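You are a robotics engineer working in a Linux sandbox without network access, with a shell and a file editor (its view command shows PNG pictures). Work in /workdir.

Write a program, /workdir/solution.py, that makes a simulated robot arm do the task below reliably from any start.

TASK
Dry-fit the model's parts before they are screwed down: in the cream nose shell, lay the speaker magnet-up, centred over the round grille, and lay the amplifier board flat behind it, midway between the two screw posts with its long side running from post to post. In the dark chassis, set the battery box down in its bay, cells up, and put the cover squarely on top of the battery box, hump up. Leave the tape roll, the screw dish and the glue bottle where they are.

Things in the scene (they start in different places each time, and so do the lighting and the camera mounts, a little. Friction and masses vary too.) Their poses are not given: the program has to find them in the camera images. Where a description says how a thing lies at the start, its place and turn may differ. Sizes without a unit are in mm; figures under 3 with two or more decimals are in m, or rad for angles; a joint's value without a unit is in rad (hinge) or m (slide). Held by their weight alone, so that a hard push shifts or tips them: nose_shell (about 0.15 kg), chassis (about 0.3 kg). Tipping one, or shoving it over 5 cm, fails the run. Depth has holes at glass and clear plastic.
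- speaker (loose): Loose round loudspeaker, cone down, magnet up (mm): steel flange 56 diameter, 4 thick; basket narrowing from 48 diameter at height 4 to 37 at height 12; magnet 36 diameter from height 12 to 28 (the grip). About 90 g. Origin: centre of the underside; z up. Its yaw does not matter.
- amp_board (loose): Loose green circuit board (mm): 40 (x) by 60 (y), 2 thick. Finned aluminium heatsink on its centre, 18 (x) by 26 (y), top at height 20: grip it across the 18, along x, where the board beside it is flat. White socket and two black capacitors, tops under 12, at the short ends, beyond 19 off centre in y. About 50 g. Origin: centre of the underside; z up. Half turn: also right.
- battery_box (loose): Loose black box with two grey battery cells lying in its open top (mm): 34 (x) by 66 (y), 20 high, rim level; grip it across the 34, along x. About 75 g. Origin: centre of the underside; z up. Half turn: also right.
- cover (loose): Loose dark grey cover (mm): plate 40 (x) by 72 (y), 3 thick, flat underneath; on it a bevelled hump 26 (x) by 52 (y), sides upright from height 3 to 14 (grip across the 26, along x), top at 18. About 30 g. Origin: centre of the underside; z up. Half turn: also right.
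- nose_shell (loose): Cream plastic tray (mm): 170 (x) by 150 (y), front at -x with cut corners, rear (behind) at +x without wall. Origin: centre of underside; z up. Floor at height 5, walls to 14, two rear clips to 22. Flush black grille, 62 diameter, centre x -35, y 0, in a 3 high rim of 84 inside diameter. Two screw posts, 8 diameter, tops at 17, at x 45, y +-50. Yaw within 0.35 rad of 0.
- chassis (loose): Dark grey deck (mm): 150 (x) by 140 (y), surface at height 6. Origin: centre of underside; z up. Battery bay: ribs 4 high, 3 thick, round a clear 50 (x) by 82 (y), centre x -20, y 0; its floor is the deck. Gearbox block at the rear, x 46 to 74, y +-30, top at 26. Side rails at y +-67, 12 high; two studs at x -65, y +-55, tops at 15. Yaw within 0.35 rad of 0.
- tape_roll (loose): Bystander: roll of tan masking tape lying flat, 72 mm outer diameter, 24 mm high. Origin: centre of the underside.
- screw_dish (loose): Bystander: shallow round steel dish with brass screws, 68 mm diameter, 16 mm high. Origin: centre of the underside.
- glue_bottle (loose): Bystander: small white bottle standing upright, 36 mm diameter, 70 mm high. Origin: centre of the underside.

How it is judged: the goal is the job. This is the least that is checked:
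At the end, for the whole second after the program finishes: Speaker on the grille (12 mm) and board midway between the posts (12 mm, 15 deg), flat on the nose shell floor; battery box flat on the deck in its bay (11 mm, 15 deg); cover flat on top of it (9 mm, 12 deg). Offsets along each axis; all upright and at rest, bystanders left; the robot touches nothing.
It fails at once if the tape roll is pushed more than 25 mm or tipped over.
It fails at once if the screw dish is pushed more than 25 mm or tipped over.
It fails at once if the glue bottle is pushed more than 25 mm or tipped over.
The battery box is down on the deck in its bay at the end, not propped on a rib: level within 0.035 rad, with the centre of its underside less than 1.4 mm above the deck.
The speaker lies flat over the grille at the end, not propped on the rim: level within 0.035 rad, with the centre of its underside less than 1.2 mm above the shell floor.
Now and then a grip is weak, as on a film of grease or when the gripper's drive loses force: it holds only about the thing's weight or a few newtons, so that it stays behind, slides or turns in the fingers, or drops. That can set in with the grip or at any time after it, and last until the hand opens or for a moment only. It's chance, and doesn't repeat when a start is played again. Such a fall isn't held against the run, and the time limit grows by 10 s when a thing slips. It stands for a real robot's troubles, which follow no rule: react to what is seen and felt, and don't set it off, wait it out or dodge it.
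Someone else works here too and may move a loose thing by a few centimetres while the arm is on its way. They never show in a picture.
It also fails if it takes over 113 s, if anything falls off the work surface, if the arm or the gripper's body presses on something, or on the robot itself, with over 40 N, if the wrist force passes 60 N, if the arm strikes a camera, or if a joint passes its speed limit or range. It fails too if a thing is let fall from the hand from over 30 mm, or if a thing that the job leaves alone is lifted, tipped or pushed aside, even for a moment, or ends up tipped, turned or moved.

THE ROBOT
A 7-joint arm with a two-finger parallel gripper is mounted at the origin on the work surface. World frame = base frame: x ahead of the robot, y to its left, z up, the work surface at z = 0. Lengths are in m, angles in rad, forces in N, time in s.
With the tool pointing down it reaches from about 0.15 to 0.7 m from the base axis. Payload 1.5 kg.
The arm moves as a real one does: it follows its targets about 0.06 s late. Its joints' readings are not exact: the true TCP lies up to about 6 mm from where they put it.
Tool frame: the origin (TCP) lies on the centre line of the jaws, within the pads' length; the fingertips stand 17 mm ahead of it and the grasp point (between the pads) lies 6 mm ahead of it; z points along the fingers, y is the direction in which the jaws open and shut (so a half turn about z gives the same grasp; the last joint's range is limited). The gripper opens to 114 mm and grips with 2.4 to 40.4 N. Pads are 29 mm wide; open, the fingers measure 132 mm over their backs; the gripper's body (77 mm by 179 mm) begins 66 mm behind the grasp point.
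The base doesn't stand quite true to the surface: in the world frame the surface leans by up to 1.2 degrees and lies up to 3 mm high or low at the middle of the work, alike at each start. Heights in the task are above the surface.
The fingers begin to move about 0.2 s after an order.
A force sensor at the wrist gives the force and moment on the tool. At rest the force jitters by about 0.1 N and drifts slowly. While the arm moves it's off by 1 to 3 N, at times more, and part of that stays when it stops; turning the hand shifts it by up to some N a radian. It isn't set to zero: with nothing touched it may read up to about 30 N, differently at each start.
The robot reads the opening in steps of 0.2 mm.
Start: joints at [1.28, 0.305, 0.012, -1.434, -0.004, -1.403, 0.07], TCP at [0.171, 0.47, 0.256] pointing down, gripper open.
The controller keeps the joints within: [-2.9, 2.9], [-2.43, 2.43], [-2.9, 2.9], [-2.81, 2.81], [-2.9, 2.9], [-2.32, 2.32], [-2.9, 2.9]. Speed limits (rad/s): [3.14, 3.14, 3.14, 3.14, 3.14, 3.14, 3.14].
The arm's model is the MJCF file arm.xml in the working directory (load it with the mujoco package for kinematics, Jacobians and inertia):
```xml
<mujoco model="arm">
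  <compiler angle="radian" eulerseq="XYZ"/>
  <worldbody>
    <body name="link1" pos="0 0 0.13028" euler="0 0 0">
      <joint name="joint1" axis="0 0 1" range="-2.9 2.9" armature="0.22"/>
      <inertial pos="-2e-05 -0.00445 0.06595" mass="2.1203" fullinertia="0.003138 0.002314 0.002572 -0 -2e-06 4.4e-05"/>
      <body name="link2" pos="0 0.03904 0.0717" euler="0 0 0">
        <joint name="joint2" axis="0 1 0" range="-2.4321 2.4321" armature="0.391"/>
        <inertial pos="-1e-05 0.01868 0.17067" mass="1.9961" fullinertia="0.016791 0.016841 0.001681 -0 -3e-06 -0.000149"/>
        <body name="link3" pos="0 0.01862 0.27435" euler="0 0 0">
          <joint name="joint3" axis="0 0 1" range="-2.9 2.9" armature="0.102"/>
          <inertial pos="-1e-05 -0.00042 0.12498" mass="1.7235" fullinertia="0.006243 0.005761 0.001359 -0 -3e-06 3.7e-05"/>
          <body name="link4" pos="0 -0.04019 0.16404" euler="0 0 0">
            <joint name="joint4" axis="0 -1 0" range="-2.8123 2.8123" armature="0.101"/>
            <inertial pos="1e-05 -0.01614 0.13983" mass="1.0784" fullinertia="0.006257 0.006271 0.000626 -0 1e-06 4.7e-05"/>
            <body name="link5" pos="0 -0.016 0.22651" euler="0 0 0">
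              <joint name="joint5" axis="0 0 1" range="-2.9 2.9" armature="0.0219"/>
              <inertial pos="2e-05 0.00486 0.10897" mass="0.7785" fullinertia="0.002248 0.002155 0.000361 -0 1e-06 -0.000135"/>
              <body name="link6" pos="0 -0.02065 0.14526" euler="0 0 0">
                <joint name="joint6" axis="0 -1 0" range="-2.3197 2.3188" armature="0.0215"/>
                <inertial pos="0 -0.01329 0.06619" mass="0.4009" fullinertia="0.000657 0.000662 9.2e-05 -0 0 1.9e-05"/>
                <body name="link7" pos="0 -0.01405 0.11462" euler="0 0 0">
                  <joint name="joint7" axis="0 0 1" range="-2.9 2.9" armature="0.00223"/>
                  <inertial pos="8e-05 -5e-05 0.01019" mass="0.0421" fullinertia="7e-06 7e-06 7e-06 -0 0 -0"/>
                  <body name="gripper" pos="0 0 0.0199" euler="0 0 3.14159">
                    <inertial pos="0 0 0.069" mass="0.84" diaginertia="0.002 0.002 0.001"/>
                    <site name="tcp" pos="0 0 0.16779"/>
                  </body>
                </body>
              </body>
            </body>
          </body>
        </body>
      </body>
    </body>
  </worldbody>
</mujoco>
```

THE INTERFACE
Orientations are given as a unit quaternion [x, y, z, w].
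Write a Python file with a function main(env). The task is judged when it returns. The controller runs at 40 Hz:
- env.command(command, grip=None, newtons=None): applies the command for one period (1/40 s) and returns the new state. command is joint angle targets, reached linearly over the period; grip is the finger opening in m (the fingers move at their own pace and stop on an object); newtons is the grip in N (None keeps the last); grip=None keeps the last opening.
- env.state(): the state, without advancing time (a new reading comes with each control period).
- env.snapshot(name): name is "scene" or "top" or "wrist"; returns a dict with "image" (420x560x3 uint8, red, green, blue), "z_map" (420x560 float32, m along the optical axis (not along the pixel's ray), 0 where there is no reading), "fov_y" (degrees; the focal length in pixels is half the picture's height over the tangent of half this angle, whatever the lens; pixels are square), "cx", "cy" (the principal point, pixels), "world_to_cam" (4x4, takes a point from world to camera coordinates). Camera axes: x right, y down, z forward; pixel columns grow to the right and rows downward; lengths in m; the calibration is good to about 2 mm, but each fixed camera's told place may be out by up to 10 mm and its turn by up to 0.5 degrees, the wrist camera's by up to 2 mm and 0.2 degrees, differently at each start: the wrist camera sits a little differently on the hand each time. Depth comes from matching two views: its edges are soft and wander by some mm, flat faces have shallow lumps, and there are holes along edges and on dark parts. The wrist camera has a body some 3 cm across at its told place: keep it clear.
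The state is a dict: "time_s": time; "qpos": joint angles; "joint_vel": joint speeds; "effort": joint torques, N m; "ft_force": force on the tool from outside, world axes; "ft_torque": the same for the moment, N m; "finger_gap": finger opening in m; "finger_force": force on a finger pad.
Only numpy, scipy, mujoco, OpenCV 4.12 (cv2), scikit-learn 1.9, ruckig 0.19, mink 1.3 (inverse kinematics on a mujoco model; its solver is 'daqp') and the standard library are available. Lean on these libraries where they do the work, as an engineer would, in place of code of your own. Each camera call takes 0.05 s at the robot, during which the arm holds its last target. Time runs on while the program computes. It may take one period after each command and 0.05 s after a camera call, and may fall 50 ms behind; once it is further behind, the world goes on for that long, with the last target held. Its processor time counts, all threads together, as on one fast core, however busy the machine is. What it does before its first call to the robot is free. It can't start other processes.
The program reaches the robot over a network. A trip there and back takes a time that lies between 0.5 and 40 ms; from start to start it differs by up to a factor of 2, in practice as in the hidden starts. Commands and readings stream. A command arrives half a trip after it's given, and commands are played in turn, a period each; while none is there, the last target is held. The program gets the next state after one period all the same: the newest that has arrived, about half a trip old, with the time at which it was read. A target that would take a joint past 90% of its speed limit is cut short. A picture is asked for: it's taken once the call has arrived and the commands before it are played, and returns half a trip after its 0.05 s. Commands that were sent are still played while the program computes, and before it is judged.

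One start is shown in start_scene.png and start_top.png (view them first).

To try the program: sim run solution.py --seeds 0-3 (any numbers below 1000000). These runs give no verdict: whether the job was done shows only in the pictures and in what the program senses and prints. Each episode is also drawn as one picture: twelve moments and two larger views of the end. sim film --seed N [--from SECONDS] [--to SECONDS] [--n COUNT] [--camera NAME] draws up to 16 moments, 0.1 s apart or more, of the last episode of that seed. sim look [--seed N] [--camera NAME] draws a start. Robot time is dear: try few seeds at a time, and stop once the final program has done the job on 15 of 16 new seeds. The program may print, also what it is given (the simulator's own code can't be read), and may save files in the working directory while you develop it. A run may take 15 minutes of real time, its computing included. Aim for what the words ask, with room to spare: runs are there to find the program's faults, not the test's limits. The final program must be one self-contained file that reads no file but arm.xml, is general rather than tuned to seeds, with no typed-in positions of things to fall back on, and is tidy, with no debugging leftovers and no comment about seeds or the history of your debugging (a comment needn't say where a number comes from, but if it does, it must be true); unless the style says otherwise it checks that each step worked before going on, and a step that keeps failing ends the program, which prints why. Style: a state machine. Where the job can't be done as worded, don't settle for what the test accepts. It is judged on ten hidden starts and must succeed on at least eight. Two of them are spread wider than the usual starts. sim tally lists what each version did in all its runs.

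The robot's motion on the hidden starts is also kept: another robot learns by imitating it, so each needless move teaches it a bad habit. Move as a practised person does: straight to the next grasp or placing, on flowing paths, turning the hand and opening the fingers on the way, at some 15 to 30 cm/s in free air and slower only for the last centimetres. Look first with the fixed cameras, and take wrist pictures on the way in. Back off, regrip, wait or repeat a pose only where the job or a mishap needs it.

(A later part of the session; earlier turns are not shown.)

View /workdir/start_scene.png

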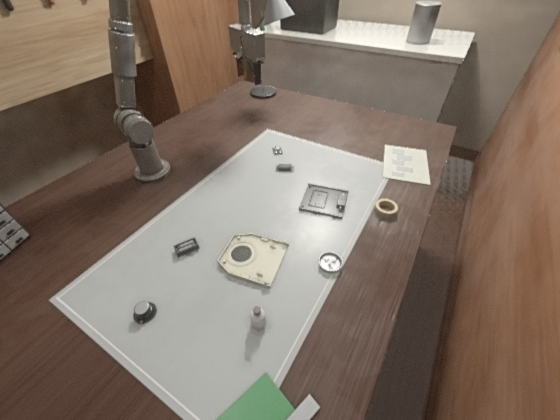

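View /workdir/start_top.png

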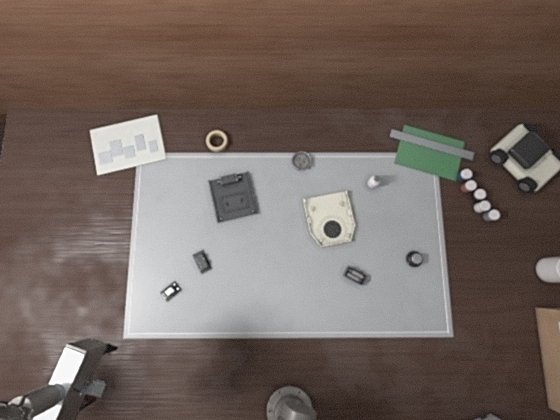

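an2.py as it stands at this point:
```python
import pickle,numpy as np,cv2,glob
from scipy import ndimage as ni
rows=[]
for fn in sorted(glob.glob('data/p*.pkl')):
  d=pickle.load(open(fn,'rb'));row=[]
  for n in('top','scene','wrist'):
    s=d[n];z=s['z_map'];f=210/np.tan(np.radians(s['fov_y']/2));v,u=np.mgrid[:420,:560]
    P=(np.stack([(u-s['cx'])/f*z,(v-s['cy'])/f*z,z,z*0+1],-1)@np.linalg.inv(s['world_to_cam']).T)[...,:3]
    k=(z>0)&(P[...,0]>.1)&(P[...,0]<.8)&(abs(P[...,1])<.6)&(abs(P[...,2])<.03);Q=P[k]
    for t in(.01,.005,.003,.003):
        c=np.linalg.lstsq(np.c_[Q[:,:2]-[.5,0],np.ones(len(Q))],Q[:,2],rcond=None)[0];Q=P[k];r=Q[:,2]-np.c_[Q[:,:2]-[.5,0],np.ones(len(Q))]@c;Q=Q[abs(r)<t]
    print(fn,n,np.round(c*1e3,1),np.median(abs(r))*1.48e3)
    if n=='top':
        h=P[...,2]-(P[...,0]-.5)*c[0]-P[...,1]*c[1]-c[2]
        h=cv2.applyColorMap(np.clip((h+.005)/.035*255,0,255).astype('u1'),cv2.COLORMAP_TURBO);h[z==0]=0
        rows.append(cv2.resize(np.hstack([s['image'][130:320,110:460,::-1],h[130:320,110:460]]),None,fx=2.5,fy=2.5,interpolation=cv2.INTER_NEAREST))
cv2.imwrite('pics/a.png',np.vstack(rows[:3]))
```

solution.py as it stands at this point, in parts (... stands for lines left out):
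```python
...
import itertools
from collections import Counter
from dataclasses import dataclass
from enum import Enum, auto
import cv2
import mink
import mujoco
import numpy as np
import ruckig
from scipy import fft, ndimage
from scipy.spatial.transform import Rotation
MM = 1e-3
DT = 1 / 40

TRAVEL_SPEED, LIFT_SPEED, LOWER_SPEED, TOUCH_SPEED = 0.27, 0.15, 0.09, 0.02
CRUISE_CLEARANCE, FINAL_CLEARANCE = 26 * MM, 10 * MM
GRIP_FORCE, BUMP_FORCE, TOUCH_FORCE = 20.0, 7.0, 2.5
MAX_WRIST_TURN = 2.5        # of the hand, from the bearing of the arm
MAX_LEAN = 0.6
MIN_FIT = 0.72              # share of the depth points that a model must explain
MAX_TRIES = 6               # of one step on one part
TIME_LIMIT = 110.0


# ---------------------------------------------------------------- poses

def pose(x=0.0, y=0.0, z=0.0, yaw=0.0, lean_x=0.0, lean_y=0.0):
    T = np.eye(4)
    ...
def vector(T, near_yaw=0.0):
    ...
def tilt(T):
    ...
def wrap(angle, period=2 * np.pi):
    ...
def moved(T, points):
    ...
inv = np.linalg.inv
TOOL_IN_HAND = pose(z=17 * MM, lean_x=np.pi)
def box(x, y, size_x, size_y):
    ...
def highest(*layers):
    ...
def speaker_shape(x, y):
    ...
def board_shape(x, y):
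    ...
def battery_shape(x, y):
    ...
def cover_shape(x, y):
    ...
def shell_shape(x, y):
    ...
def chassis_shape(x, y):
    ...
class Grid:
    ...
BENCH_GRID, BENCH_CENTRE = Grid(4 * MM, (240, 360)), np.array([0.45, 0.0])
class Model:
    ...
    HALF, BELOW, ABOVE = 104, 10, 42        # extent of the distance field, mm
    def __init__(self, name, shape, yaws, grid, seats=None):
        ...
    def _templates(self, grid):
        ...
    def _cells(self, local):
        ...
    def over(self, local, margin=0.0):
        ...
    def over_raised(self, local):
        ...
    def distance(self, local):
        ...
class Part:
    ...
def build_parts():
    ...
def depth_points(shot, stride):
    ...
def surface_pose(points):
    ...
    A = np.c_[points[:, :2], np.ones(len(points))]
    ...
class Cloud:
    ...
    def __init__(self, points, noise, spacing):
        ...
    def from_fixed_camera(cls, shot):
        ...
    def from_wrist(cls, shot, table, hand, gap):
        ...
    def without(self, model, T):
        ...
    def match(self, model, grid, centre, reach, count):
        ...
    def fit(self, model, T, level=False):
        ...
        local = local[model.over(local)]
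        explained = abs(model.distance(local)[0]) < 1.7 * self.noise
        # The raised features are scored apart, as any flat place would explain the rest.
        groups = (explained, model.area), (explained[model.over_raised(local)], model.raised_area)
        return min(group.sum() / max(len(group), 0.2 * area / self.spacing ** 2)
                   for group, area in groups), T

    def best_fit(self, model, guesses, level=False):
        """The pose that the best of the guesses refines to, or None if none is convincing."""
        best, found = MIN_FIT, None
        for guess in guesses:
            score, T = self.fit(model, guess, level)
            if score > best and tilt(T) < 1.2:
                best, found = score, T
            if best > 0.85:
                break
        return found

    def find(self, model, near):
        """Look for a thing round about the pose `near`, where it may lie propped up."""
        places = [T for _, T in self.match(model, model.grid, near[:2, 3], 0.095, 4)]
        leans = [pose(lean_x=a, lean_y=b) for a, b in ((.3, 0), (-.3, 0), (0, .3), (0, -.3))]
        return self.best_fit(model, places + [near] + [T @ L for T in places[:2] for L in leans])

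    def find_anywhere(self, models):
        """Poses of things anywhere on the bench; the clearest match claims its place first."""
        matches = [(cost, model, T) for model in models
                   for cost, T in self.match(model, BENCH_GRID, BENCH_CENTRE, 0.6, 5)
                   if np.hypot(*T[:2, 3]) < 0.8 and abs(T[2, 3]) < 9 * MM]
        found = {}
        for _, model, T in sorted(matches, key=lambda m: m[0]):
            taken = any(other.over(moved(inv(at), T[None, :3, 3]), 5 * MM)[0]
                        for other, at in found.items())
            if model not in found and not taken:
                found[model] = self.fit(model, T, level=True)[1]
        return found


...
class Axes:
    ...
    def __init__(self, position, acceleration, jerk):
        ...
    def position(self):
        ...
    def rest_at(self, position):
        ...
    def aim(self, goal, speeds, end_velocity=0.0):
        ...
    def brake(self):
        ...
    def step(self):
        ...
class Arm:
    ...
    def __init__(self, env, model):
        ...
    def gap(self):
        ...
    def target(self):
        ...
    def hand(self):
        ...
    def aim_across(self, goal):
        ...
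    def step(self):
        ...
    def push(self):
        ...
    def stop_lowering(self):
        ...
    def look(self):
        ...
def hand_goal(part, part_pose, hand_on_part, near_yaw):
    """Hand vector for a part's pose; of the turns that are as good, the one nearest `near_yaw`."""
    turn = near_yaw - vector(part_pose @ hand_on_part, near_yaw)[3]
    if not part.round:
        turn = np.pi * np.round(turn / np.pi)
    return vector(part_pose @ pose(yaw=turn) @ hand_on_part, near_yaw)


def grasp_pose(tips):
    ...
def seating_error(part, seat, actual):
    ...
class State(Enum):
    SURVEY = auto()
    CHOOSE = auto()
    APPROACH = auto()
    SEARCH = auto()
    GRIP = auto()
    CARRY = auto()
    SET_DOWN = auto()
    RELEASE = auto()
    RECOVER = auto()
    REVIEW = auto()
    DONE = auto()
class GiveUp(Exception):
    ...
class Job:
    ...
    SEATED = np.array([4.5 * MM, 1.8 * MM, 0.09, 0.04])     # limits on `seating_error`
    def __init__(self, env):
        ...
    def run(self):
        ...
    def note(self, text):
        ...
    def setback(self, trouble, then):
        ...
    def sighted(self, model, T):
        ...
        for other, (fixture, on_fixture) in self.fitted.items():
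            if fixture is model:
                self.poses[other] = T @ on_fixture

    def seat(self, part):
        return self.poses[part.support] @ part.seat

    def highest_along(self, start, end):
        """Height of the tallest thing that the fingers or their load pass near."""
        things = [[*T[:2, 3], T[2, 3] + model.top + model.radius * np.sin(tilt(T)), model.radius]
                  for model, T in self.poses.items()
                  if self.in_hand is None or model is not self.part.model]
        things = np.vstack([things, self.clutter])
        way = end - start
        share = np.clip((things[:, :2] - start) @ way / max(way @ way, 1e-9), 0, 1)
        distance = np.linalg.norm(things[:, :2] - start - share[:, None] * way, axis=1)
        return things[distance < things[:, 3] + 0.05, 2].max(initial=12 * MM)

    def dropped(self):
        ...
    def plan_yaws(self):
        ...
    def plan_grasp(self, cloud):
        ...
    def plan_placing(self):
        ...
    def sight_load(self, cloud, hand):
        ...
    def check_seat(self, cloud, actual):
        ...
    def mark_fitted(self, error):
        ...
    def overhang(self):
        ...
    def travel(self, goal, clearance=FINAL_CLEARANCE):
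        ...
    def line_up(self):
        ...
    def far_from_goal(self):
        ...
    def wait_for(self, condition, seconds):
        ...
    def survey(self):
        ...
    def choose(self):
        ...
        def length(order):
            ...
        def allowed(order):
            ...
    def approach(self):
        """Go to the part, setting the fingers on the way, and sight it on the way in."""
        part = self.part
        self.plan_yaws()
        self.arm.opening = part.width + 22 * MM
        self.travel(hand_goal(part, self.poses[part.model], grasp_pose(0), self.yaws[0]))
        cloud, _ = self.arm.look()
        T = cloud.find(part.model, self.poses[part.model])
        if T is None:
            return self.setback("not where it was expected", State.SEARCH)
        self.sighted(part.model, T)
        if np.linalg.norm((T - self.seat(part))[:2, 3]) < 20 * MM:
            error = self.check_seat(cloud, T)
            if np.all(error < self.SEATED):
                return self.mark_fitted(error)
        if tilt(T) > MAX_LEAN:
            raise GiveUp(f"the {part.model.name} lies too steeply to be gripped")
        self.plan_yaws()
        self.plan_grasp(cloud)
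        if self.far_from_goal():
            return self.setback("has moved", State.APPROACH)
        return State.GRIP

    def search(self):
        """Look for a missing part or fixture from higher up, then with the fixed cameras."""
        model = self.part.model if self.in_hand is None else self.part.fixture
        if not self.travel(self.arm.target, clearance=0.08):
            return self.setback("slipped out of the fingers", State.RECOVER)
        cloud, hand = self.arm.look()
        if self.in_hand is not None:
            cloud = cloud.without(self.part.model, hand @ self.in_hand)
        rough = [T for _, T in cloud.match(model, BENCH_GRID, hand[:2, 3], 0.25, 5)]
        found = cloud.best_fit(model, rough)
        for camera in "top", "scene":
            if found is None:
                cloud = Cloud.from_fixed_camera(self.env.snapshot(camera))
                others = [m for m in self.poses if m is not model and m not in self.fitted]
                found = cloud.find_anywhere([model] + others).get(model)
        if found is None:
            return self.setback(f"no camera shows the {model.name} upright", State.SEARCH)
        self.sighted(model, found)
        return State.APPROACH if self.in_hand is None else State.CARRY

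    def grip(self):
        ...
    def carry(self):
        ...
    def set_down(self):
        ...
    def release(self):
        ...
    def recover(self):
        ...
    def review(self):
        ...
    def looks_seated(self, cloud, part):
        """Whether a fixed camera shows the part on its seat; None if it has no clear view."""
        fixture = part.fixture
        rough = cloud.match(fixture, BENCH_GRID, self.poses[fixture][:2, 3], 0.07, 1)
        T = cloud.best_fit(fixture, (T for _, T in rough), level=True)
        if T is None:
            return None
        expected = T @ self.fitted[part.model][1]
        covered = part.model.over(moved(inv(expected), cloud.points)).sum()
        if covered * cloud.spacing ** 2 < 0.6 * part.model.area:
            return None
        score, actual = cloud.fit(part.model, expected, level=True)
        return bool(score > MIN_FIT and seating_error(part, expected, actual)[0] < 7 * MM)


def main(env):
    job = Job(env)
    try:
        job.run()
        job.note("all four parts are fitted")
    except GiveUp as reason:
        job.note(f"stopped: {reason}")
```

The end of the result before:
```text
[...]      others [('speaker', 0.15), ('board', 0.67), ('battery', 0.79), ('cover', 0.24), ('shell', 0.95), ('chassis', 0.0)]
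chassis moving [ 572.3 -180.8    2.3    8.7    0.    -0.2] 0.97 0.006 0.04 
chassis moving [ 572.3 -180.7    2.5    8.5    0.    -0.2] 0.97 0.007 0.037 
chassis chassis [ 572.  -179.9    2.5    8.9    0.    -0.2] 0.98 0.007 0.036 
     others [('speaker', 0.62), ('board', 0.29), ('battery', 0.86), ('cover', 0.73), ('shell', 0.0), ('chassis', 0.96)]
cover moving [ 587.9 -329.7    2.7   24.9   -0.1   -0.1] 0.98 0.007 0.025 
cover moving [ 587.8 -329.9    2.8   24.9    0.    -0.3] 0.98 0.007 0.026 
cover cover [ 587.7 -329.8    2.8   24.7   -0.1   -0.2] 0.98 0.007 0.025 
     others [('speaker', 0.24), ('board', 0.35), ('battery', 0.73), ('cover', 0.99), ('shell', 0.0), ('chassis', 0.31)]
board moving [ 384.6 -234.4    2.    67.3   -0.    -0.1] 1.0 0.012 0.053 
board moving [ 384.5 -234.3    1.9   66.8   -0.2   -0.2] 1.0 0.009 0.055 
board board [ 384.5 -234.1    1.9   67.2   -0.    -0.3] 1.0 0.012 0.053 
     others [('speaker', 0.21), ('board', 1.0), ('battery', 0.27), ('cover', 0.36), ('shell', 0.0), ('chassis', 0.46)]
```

```bash
cd /workdir; python - <<'E'
s=open('solution.py').read()
a=s.index("    def best_fit(");b=s.index("    def find_anywhere")
s=s[:a]+'''    def best_fit(self, model, guesses, least=FAIR_FIT, level=False, others=()):
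        """The pose that the best of the guesses refines to, or None if none is convincing.

        A fit that has latched on to one of the `others` (model, pose) does not count.
        """
        found = None
        for guess in guesses:
            score, T = self.fit(model, guess, level)
            crown = moved(T, np.array([[0, 0, model.top]]))
            mistaken = any(other.distance(moved(inv(at), crown))[0][0] < 6 * MM
                           for other, at in others)
            if score > least and tilt(T) < 1.2 and not mistaken:
                least, found = score, T
                if score > GOOD_FIT:
                    break
        return found

    def find(self, model, near, others=(), wide=False):
        """Look for a thing round about the pose `near`, where it may lie propped up."""
        grid, reach = (BENCH_GRID, 0.25) if wide else (model.grid, 0.095)
        places = [T for _, T in self.match(model, grid, near[:2, 3], reach, 4)]
        leans = [pose(lean_x=a, lean_y=b) for a, b in ((.3, 0), (-.3, 0), (0, .3), (0, -.3))]
        guesses = places + [near] + [T @ lean for T in places[:3] for lean in leans]
        return self.best_fit(model, guesses, GOOD_FIT, others=others)

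'''+s[b:]
s=s.replace("MIN_FIT = 0.72              # share of the depth points that a model must explain","FAIR_FIT, GOOD_FIT = 0.72, 0.86     # share of points explained: to track a thing, to identify it")
s=s.replace("score > MIN_FIT","score > FAIR_FIT")
s=s.replace('''        rough = [T for _, T in cloud.match(model, BENCH_GRID, hand[:2, 3], 0.25, 5)]
        found = cloud.best_fit(model, rough)
''','''        found = cloud.find(model, self.poses[model], self.others(), wide=True)
''')
s=s.replace("T = cloud.find(part.model, self.poses[part.model])","T = cloud.find(part.model, self.poses[part.model], self.others())")
s=s.replace('''    def highest_along(''','''    def others(self):
        """The things that the current part could be mistaken for, unless it is in the hand."""
        return [(model, T) for model, T in self.poses.items()
                if model is not self.part.model and self.in_hand is None]

    def highest_along(''')
s=s.replace('''    return vector(part_pose @ pose(yaw=turn) @ hand_on_part, near_yaw)
''','''    goal = vector(part_pose @ pose(yaw=turn) @ hand_on_part, near_yaw)
    if np.linalg.norm(goal[4:]) < 0.03:     # within what the fits scatter by: stay upright
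        goal[4:] = 0
    return goal
''')
open('solution.py','w').write(s)
E
cat > tail.py <<'E'

import pickle as _p, time as _t
_main=main
def main(env):
    log=[];pics=[];ev=[]
    class E:
        def state(s): return env.state()
        def command(s,q,g=None,n=None):
            st=env.command(q,g,n); log.append((job.arm.target,q,g,st)); return st
        def snapshot(s,n):
            r=env.snapshot(n); pics.append(dict(r,name=n,i=len(log),st=env.state())); return r
    job=Job(E())
    for st in State:
        if st is State.DONE: continue
        def w(f=getattr(job,st.name.lower()),st=st):
            ev.append((len(log),job.arm.state['time_s'],st.name,job.part and job.part.model.name,len(pics),job.goal,job.in_hand,{m.name:T.copy() for m,T in job.poses.items()})); return f()
        setattr(job,st.name.lower(),w)
    try:
        job.run(); job.note('all four parts are fitted')
    except GiveUp as r: job.note(f'stopped: {r}')
    finally:
        import os
        k=len(os.listdir('runs')); print('log',k)
        _p.dump((log,pics,ev,job.arm.table,job.arm.hand_in_camera),open(f'runs/{k}.pkl','wb'))
E
mkdir -p runs; cat solution.py tail.py > dev.py; sim run dev.py --seeds 0-1
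```

```text
seed 0: ran (27.97 s, 0.72 s of it while the program computed)
  peaks (forces smoothed over 0.04 s; joint_speed as a share of its limit): {'wrist_N': 7.64, 'joint_speed': 0.62}
  printed:
      6.3 s  speaker fitted: 0.6 mm aside, 0.5 mm in height, turned 0.0, tilted 0.6
     12.3 s  battery box fitted: 1.0 mm aside, 0.1 mm in height, turned 0.1, tilted 0.0
     18.5 s  cover fitted: 0.9 mm aside, 0.2 mm in height, turned 0.1, tilted 0.2
     25.3 s  amplifier board fitted: 2.0 mm aside, 0.1 mm in height, turned 0.6, tilted 0.1
     26.2 s  all four parts are fitted
    log 1
seed 1: ran (22.54 s, 0.51 s of it while the program computed)
  peaks (forces smoothed over 0.04 s; joint_speed as a share of its limit): {'wrist_N': 5.76, 'joint_speed': 0.52}
  printed:
      7.3 s  amplifier board fitted: 0.9 mm aside, 0.1 mm in height, turned 1.0, tilted 0.1
      9.0 s  battery box: has moved
     16.5 s  battery box fitted: 1.3 mm aside, 0.1 mm in height, turned 0.5, tilted 0.2
     18.3 s  speaker: has moved
     18.7 s  speaker: has moved
     18.8 s  speaker: has moved
     18.9 s  speaker: has moved
     19.1 s  speaker: has moved
     20.6 s  speaker: slipped out of the fingers
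     21.2 s  stopped: APPROACH keeps failing; last trouble: speaker: slipped out of the fingers
    log 0
seed 0 drawn, picture: /workdir/pics/film_10_0.png
seed 1 drawn, picture: /workdir/pics/film_10_1.png
2 run
```

View /workdir/pics/film_10_0.png

View /workdir/pics/film_10_1.png

```bash
cd /workdir; cat > plot.py <<'E'
import pickle,sys,numpy as np,cv2,mujoco,mink
from solution import *
np.set_printoptions(precision=1,suppress=True,linewidth=170)
log,pics,ev,table,hic=pickle.load(open(f'runs/{sys.argv[1]}.pkl','rb'))
cf=mink.Configuration(mujoco.MjModel.from_xml_path('arm.xml'))
def hand(q): cf.update(q);return vector(inv(table)@cf.get_transform_frame_to_world("tcp","site").as_matrix()@inv(TOOL_IN_HAND))
K=np.array([1e3,1e3,1e3,57.3,57.3,57.3])
for i,t,s,p,n,g,ih,P in ev: print(i,round(t,2),s,p,'pic',n,'goal',None if g is None else g*K,'ih',None if ih is None else vector(ih)*K, vector(P[p])*K if p else '')
t=np.array([l[3]['time_s'] for l in log]);H=np.array([hand(l[3]['qpos']) for l in log]);C=np.array([l[0] for l in log])
sp=np.r_[0,np.linalg.norm(np.diff(H[:,:3],axis=0),axis=1)/np.maximum(np.diff(t),.02)]
f=np.array([l[3]['ft_force'][2] for l in log])
rows=[([H[:,2],C[:,2]],0,.12),([sp],0,.35),([H[:,3]],-3.2,3.2),([f-np.median(f)],-5,15),([[l[3]['finger_gap'] for l in log],[l[3]['finger_force']/400 for l in log]],0,.07)]
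W=2000;im=np.full((200*len(rows),W,3),255,'u1');X=t/t[-1]*(W-1)
for e in ev:
    x=int(e[1]/t[-1]*(W-1));im[:,min(x,W-1)]=210;cv2.putText(im,e[2][:3],(x,12+ (e[0]%3)*12),0,.4,(0,0,0))
for r,(ys,a,b) in enumerate(rows):
    im[200*r]=0
    for y,c in zip(ys,[(200,0,0),(0,0,220)]): cv2.polylines(im,[np.c_[X,200*r+199-np.clip((np.array(y)-a)/(b-a),0,1)*199].astype('i4')],False,c)
cv2.imwrite('pics/a.png',im)
E
python plot.py 0; cp pics/a.png pics/b.png; python plot.py 1
```

View /workdir/pics/b.png

View /workdir/pics/a.png

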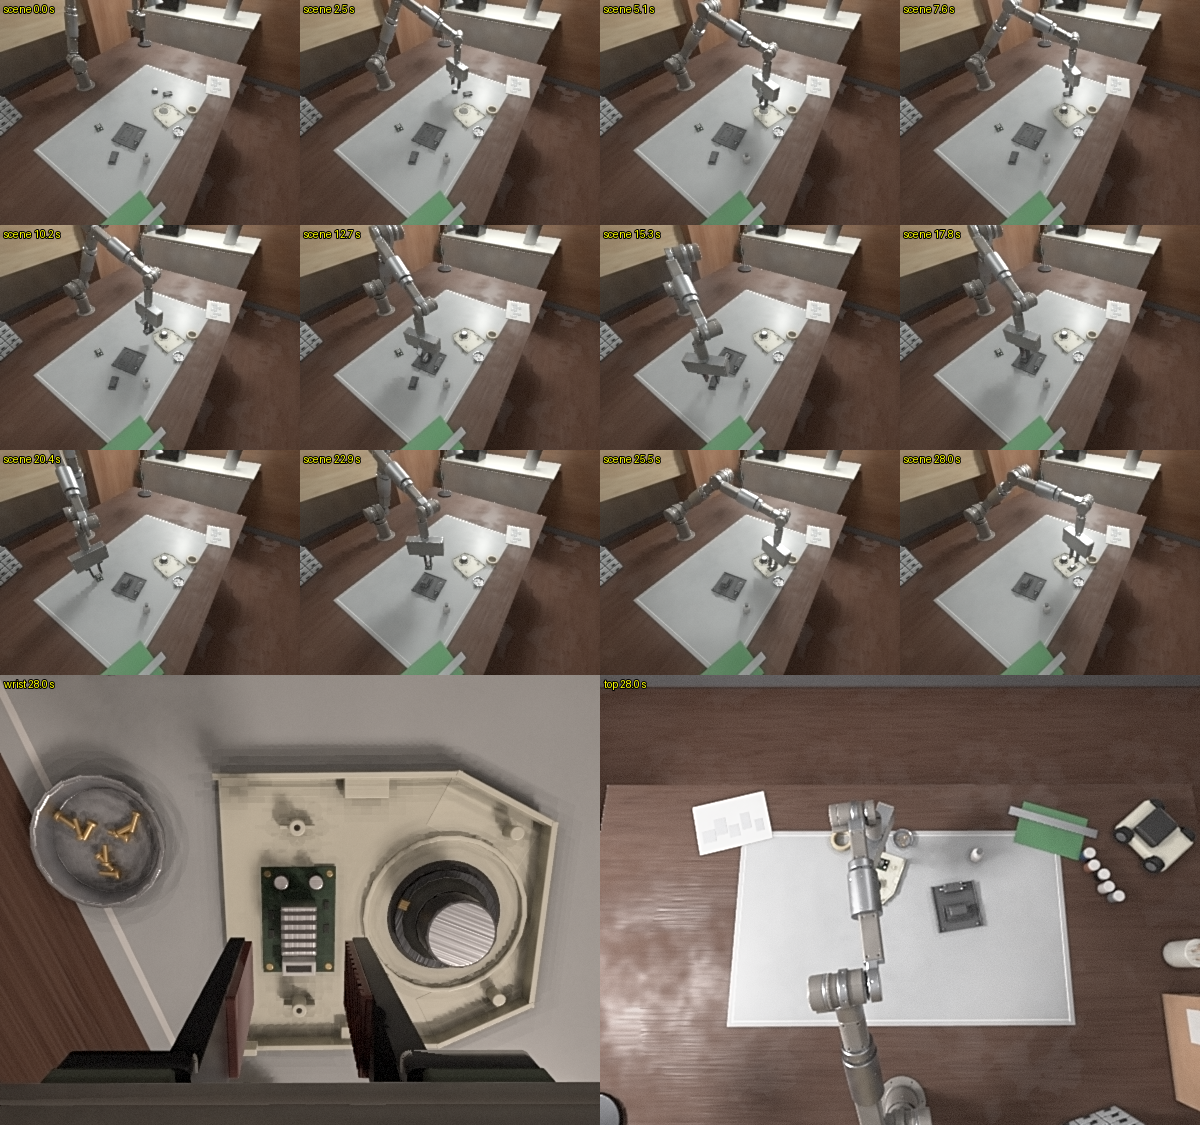

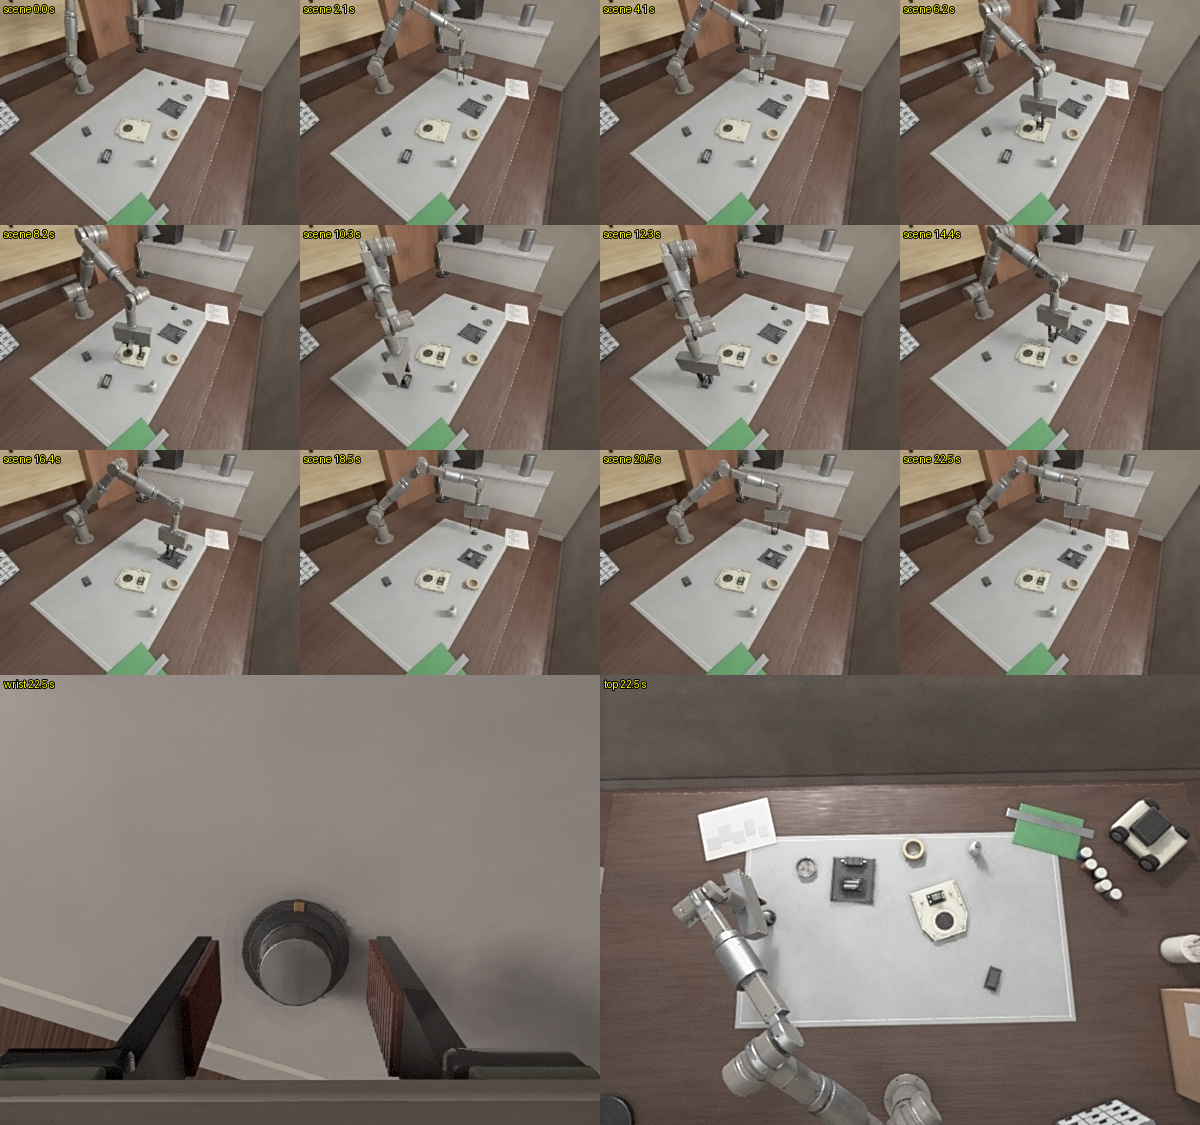

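```text
0 0.0 SURVEY None pic 1 goal None ih None 
0 0.0 CHOOSE None pic 2 goal None ih None 
0 0.0 APPROACH amplifier board pic 2 goal None ih None [ 458.7  391.1    0.8 -152.9   -0.     0. ]
60 2.07 GRIP amplifier board pic 3 goal [467.4 372.1   6.4 122.7  -0.    0. ] ih None [ 467.4  372.1    0.4 -147.3   -0.    -0.3]
117 3.56 CARRY amplifier board pic 3 goal [467.4 372.1   6.4 122.7  -0.    0. ] ih [-0.   0.  -6.  90.  -0.2  0.2] [ 467.4  372.1    0.4 -147.3   -0.    -0.3]
217 6.06 SET_DOWN amplifier board pic 4 goal [ 604.7 -113.1   12.2  106.9    0.     0. ] ih [-1.   2.8 -6.2 90.5  0.4  0.4] [ 467.4  372.1    0.4 -147.3   -0.    -0.3]
249 6.93 RELEASE amplifier board pic 5 goal [ 604.7 -113.1   12.2  106.9    0.     0. ] ih [-1.   2.6 -6.1 90.2  0.2  0.3] [ 467.4  372.1    0.4 -147.3   -0.    -0.3]
263 7.35 CHOOSE amplifier board pic 6 goal [ 604.7 -113.1   12.2  106.9    0.     0. ] ih None [ 602.9 -115.     6.1 -163.5   -0.3   -0.1]
263 7.35 APPROACH battery box pic 6 goal [ 604.7 -113.1   12.2  106.9    0.     0. ] ih None [ 555.5 -337.4   -0.5   19.3   -0.     0. ]
325 8.97 APPROACH battery box pic 7 goal [ 551.1 -338.2    8.9  -67.3   -0.     0. ] ih None [ 551.1 -338.2    1.4   22.7   -0.2   -0.2]
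419 11.39 GRIP battery box pic 8 goal [ 555.7 -334.9   15.4  -67.3   -0.     0. ] ih None [ 555.7 -334.9    1.4   22.7    0.    -0.3]
458 12.44 CARRY battery box pic 8 goal [ 555.7 -334.9   15.4  -67.3   -0.     0. ] ih [  0.   -0.  -14.   90.    0.3  -0.1] [ 555.7 -334.9    1.4   22.7    0.    -0.3]
562 15.04 SET_DOWN battery box pic 9 goal [654.3 160.8  20.8 -93.5   0.    0. ] ih [  0.2   2.6 -13.9  89.9   0.4  -0.2] [ 555.7 -334.9    1.4   22.7    0.    -0.3]
599 16.11 RELEASE battery box pic 10 goal [654.3 160.8  20.8 -93.5   0.    0. ] ih [  0.3   2.6 -13.8  90.1   0.4  -0.1] [ 555.7 -334.9    1.4   22.7    0.    -0.3]
613 16.53 CHOOSE battery box pic 11 goal [654.3 160.8  20.8 -93.5   0.    0. ] ih None [657.6 161.7   7.   -3.4  -0.1  -0.1]
613 16.53 APPROACH speaker pic 11 goal [654.3 160.8  20.8 -93.5   0.    0. ] ih None [552.2 438.3   0.3   0.   -0.    0. ]
681 18.3 APPROACH speaker pic 12 goal [ 559.   442.2   15.9 -104.9   -0.     0. ] ih None [559.  442.2   0.9   3.4   0.2  -0.1]
694 18.7 APPROACH speaker pic 13 goal [ 558.9  442.4   15.9 -104.9   -0.     0. ] ih None [558.9 442.4   0.9  -3.5   0.3   0.1]
696 18.82 APPROACH speaker pic 14 goal [ 558.8  442.3   22.9 -104.9   -0.     0. ] ih None [558.8 442.3   0.9   0.2   0.4  -0.1]
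698 18.94 APPROACH speaker pic 15 goal [ 558.8  442.4   15.9 -104.9   -0.     0. ] ih None [558.8 442.4   0.9   1.5   0.2   0. ]
700 19.06 APPROACH speaker pic 16 goal [ 558.8  442.3   15.9 -104.9   -0.     0. ] ih None [558.8 442.3   0.9   0.    0.3  -0. ]
702 19.18 GRIP speaker pic 17 goal [558.7 442.2  15.9 -70.5  -0.    0. ] ih None [558.7 442.2   0.9   1.5   0.3   0. ]
742 20.25 CARRY speaker pic 17 goal [558.7 442.2  15.9 -70.5  -0.    0. ] ih [  0.    0.  -15.   72.    0.1   0.3] [558.7 442.2   0.9   1.5   0.3   0. ]
758 20.65 RECOVER speaker pic 17 goal [ 526.2 -138.2   21.   -70.5    0.     0. ] ih [  0.    0.  -15.   72.    0.1   0.3] [558.7 442.2   0.9   1.5   0.3   0. ]
0 0.0 SURVEY None pic 1 goal None ih None 
0 0.0 CHOOSE None pic 2 goal None ih None 
0 0.0 APPROACH speaker pic 2 goal None ih None [497.2 233.9  -0.3  -1.6  -0.    0. ]
74 2.32 GRIP speaker pic 3 goal [489.4 227.7  16.7  70.2  -0.    0. ] ih None [489.4 227.7   1.7  -1.9  -0.5   0.1]
123 3.62 CARRY speaker pic 3 goal [489.4 227.7  16.7  70.2  -0.    0. ] ih [ -0.    0.  -15.  -72.1  -0.1   0.5] [489.4 227.7   1.7  -1.9  -0.5   0.1]
178 4.99 SET_DOWN speaker pic 4 goal [642.1  89.   22.2  70.2   0.    0. ] ih [ -0.6   0.9 -15.3 -73.7   0.1   0.7] [489.4 227.7   1.7  -1.9  -0.5   0.1]
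209 5.84 RELEASE speaker pic 5 goal [642.1  89.   22.2  70.2   0.    0. ] ih [ -0.5   0.9 -15.2 -73.8   0.2   0.9] [489.4 227.7   1.7  -1.9  -0.5   0.1]
224 6.29 CHOOSE speaker pic 6 goal [642.1  89.   22.2  70.2   0.    0. ] ih None [641.9  89.6   7.5   0.   -0.6   0.1]
224 6.29 APPROACH battery box pic 6 goal [642.1  89.   22.2  70.2   0.    0. ] ih None [584.9 247.4  -0.3 138.1  -0.    0. ]
276 7.67 GRIP battery box pic 7 goal [585.1 248.2   9.2  46.2  -0.    0. ] ih None [585.1 248.2   1.7 136.2  -0.   -0.2]
312 8.64 CARRY battery box pic 7 goal [585.1 248.2   9.2  46.2  -0.    0. ] ih [ 0.   0.  -7.5 90.  -0.2 -0.1] [585.1 248.2   1.7 136.2  -0.   -0.2]
406 10.99 SET_DOWN battery box pic 8 goal [ 553.4 -184.7   15.6   98.9    0.     0. ] ih [ 0.   0.8 -7.3 89.9  0.3 -0. ] [585.1 248.2   1.7 136.2  -0.   -0.2]
438 11.92 RELEASE battery box pic 9 goal [ 553.4 -184.7   15.6   98.9    0.     0. ] ih [-0.   0.9 -7.2 90.3  0.3  0.2] [585.1 248.2   1.7 136.2  -0.   -0.2]
452 12.34 CHOOSE battery box pic 10 goal [ 553.4 -184.7   15.6   98.9    0.     0. ] ih None [ 553.6 -183.9    8.4 -171.3   -0.2   -0. ]
452 12.34 APPROACH cover pic 10 goal [ 553.4 -184.7   15.6   98.9    0.     0. ] ih None [ 589.1 -330.3   -0.6   24.5   -0.     0. ]
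551 14.89 GRIP cover pic 11 goal [ 588.9 -329.5    8.2  -64.9   -0.     0. ] ih None [ 588.9 -329.5    2.7   25.1   -0.2   -0.4]
593 16.02 CARRY cover pic 11 goal [ 588.9 -329.5    8.2  -64.9   -0.     0. ] ih [ 0.   0.  -5.5 90.   0.3 -0.4] [ 588.9 -329.5    2.7   25.1   -0.2   -0.4]
646 17.34 SET_DOWN cover pic 12 goal [ 554.  -182.1   33.7  -81.4    0.     0. ] ih [-0.3  0.7 -5.2 90.2  0.2 -0.5] [ 588.9 -329.5    2.7   25.1   -0.2   -0.4]
674 18.12 RELEASE cover pic 13 goal [ 554.  -182.1   33.7  -81.4    0.     0. ] ih [-0.3  0.6 -5.2 90.   0.2 -0.3] [ 588.9 -329.5    2.7   25.1   -0.2   -0.4]
688 18.54 CHOOSE cover pic 14 goal [ 554.  -182.1   33.7  -81.4    0.     0. ] ih None [ 555.5 -181.1   28.2    8.7   -0.3   -0.4]
688 18.54 APPROACH amplifier board pic 14 goal [ 554.  -182.1   33.7  -81.4    0.     0. ] ih None [ 388.  -239.6    4.1 -103.1   -0.     0. ]
746 20.07 GRIP amplifier board pic 15 goal [ 384.7 -234.1    7.9  -22.9   -0.     0. ] ih None [ 384.7 -234.1    1.9   67.1   -0.1   -0.3]
801 21.52 CARRY amplifier board pic 15 goal [ 384.7 -234.1    7.9  -22.9   -0.     0. ] ih [ 0.   0.  -6.  90.   0.  -0.3] [ 384.7 -234.1    1.9   67.1   -0.1   -0.3]
894 23.84 SET_DOWN amplifier board pic 16 goal [ 717.8   63.6   13.6 -110.2    0.     0. ] ih [-0.1  0.6 -6.2 90.8  0.1 -0.1] [ 384.7 -234.1    1.9   67.1   -0.1   -0.3]
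932 24.92 RELEASE amplifier board pic 17 goal [ 717.8   63.6   13.6 -110.2    0.     0. ] ih [ 0.   0.6 -6.2 90.7  0.2 -0. ] [ 384.7 -234.1    1.9   67.1   -0.1   -0.3]
946 25.34 CHOOSE amplifier board pic 18 goal [ 717.8   63.6   13.6 -110.2    0.     0. ] ih None [719.   64.6   7.5 -19.2  -0.1  -0.4]
946 25.34 REVIEW amplifier board pic 18 goal [ 717.8   63.6   13.6 -110.2    0.     0. ] ih None [719.   64.6   7.5 -19.2  -0.1  -0.4]
```

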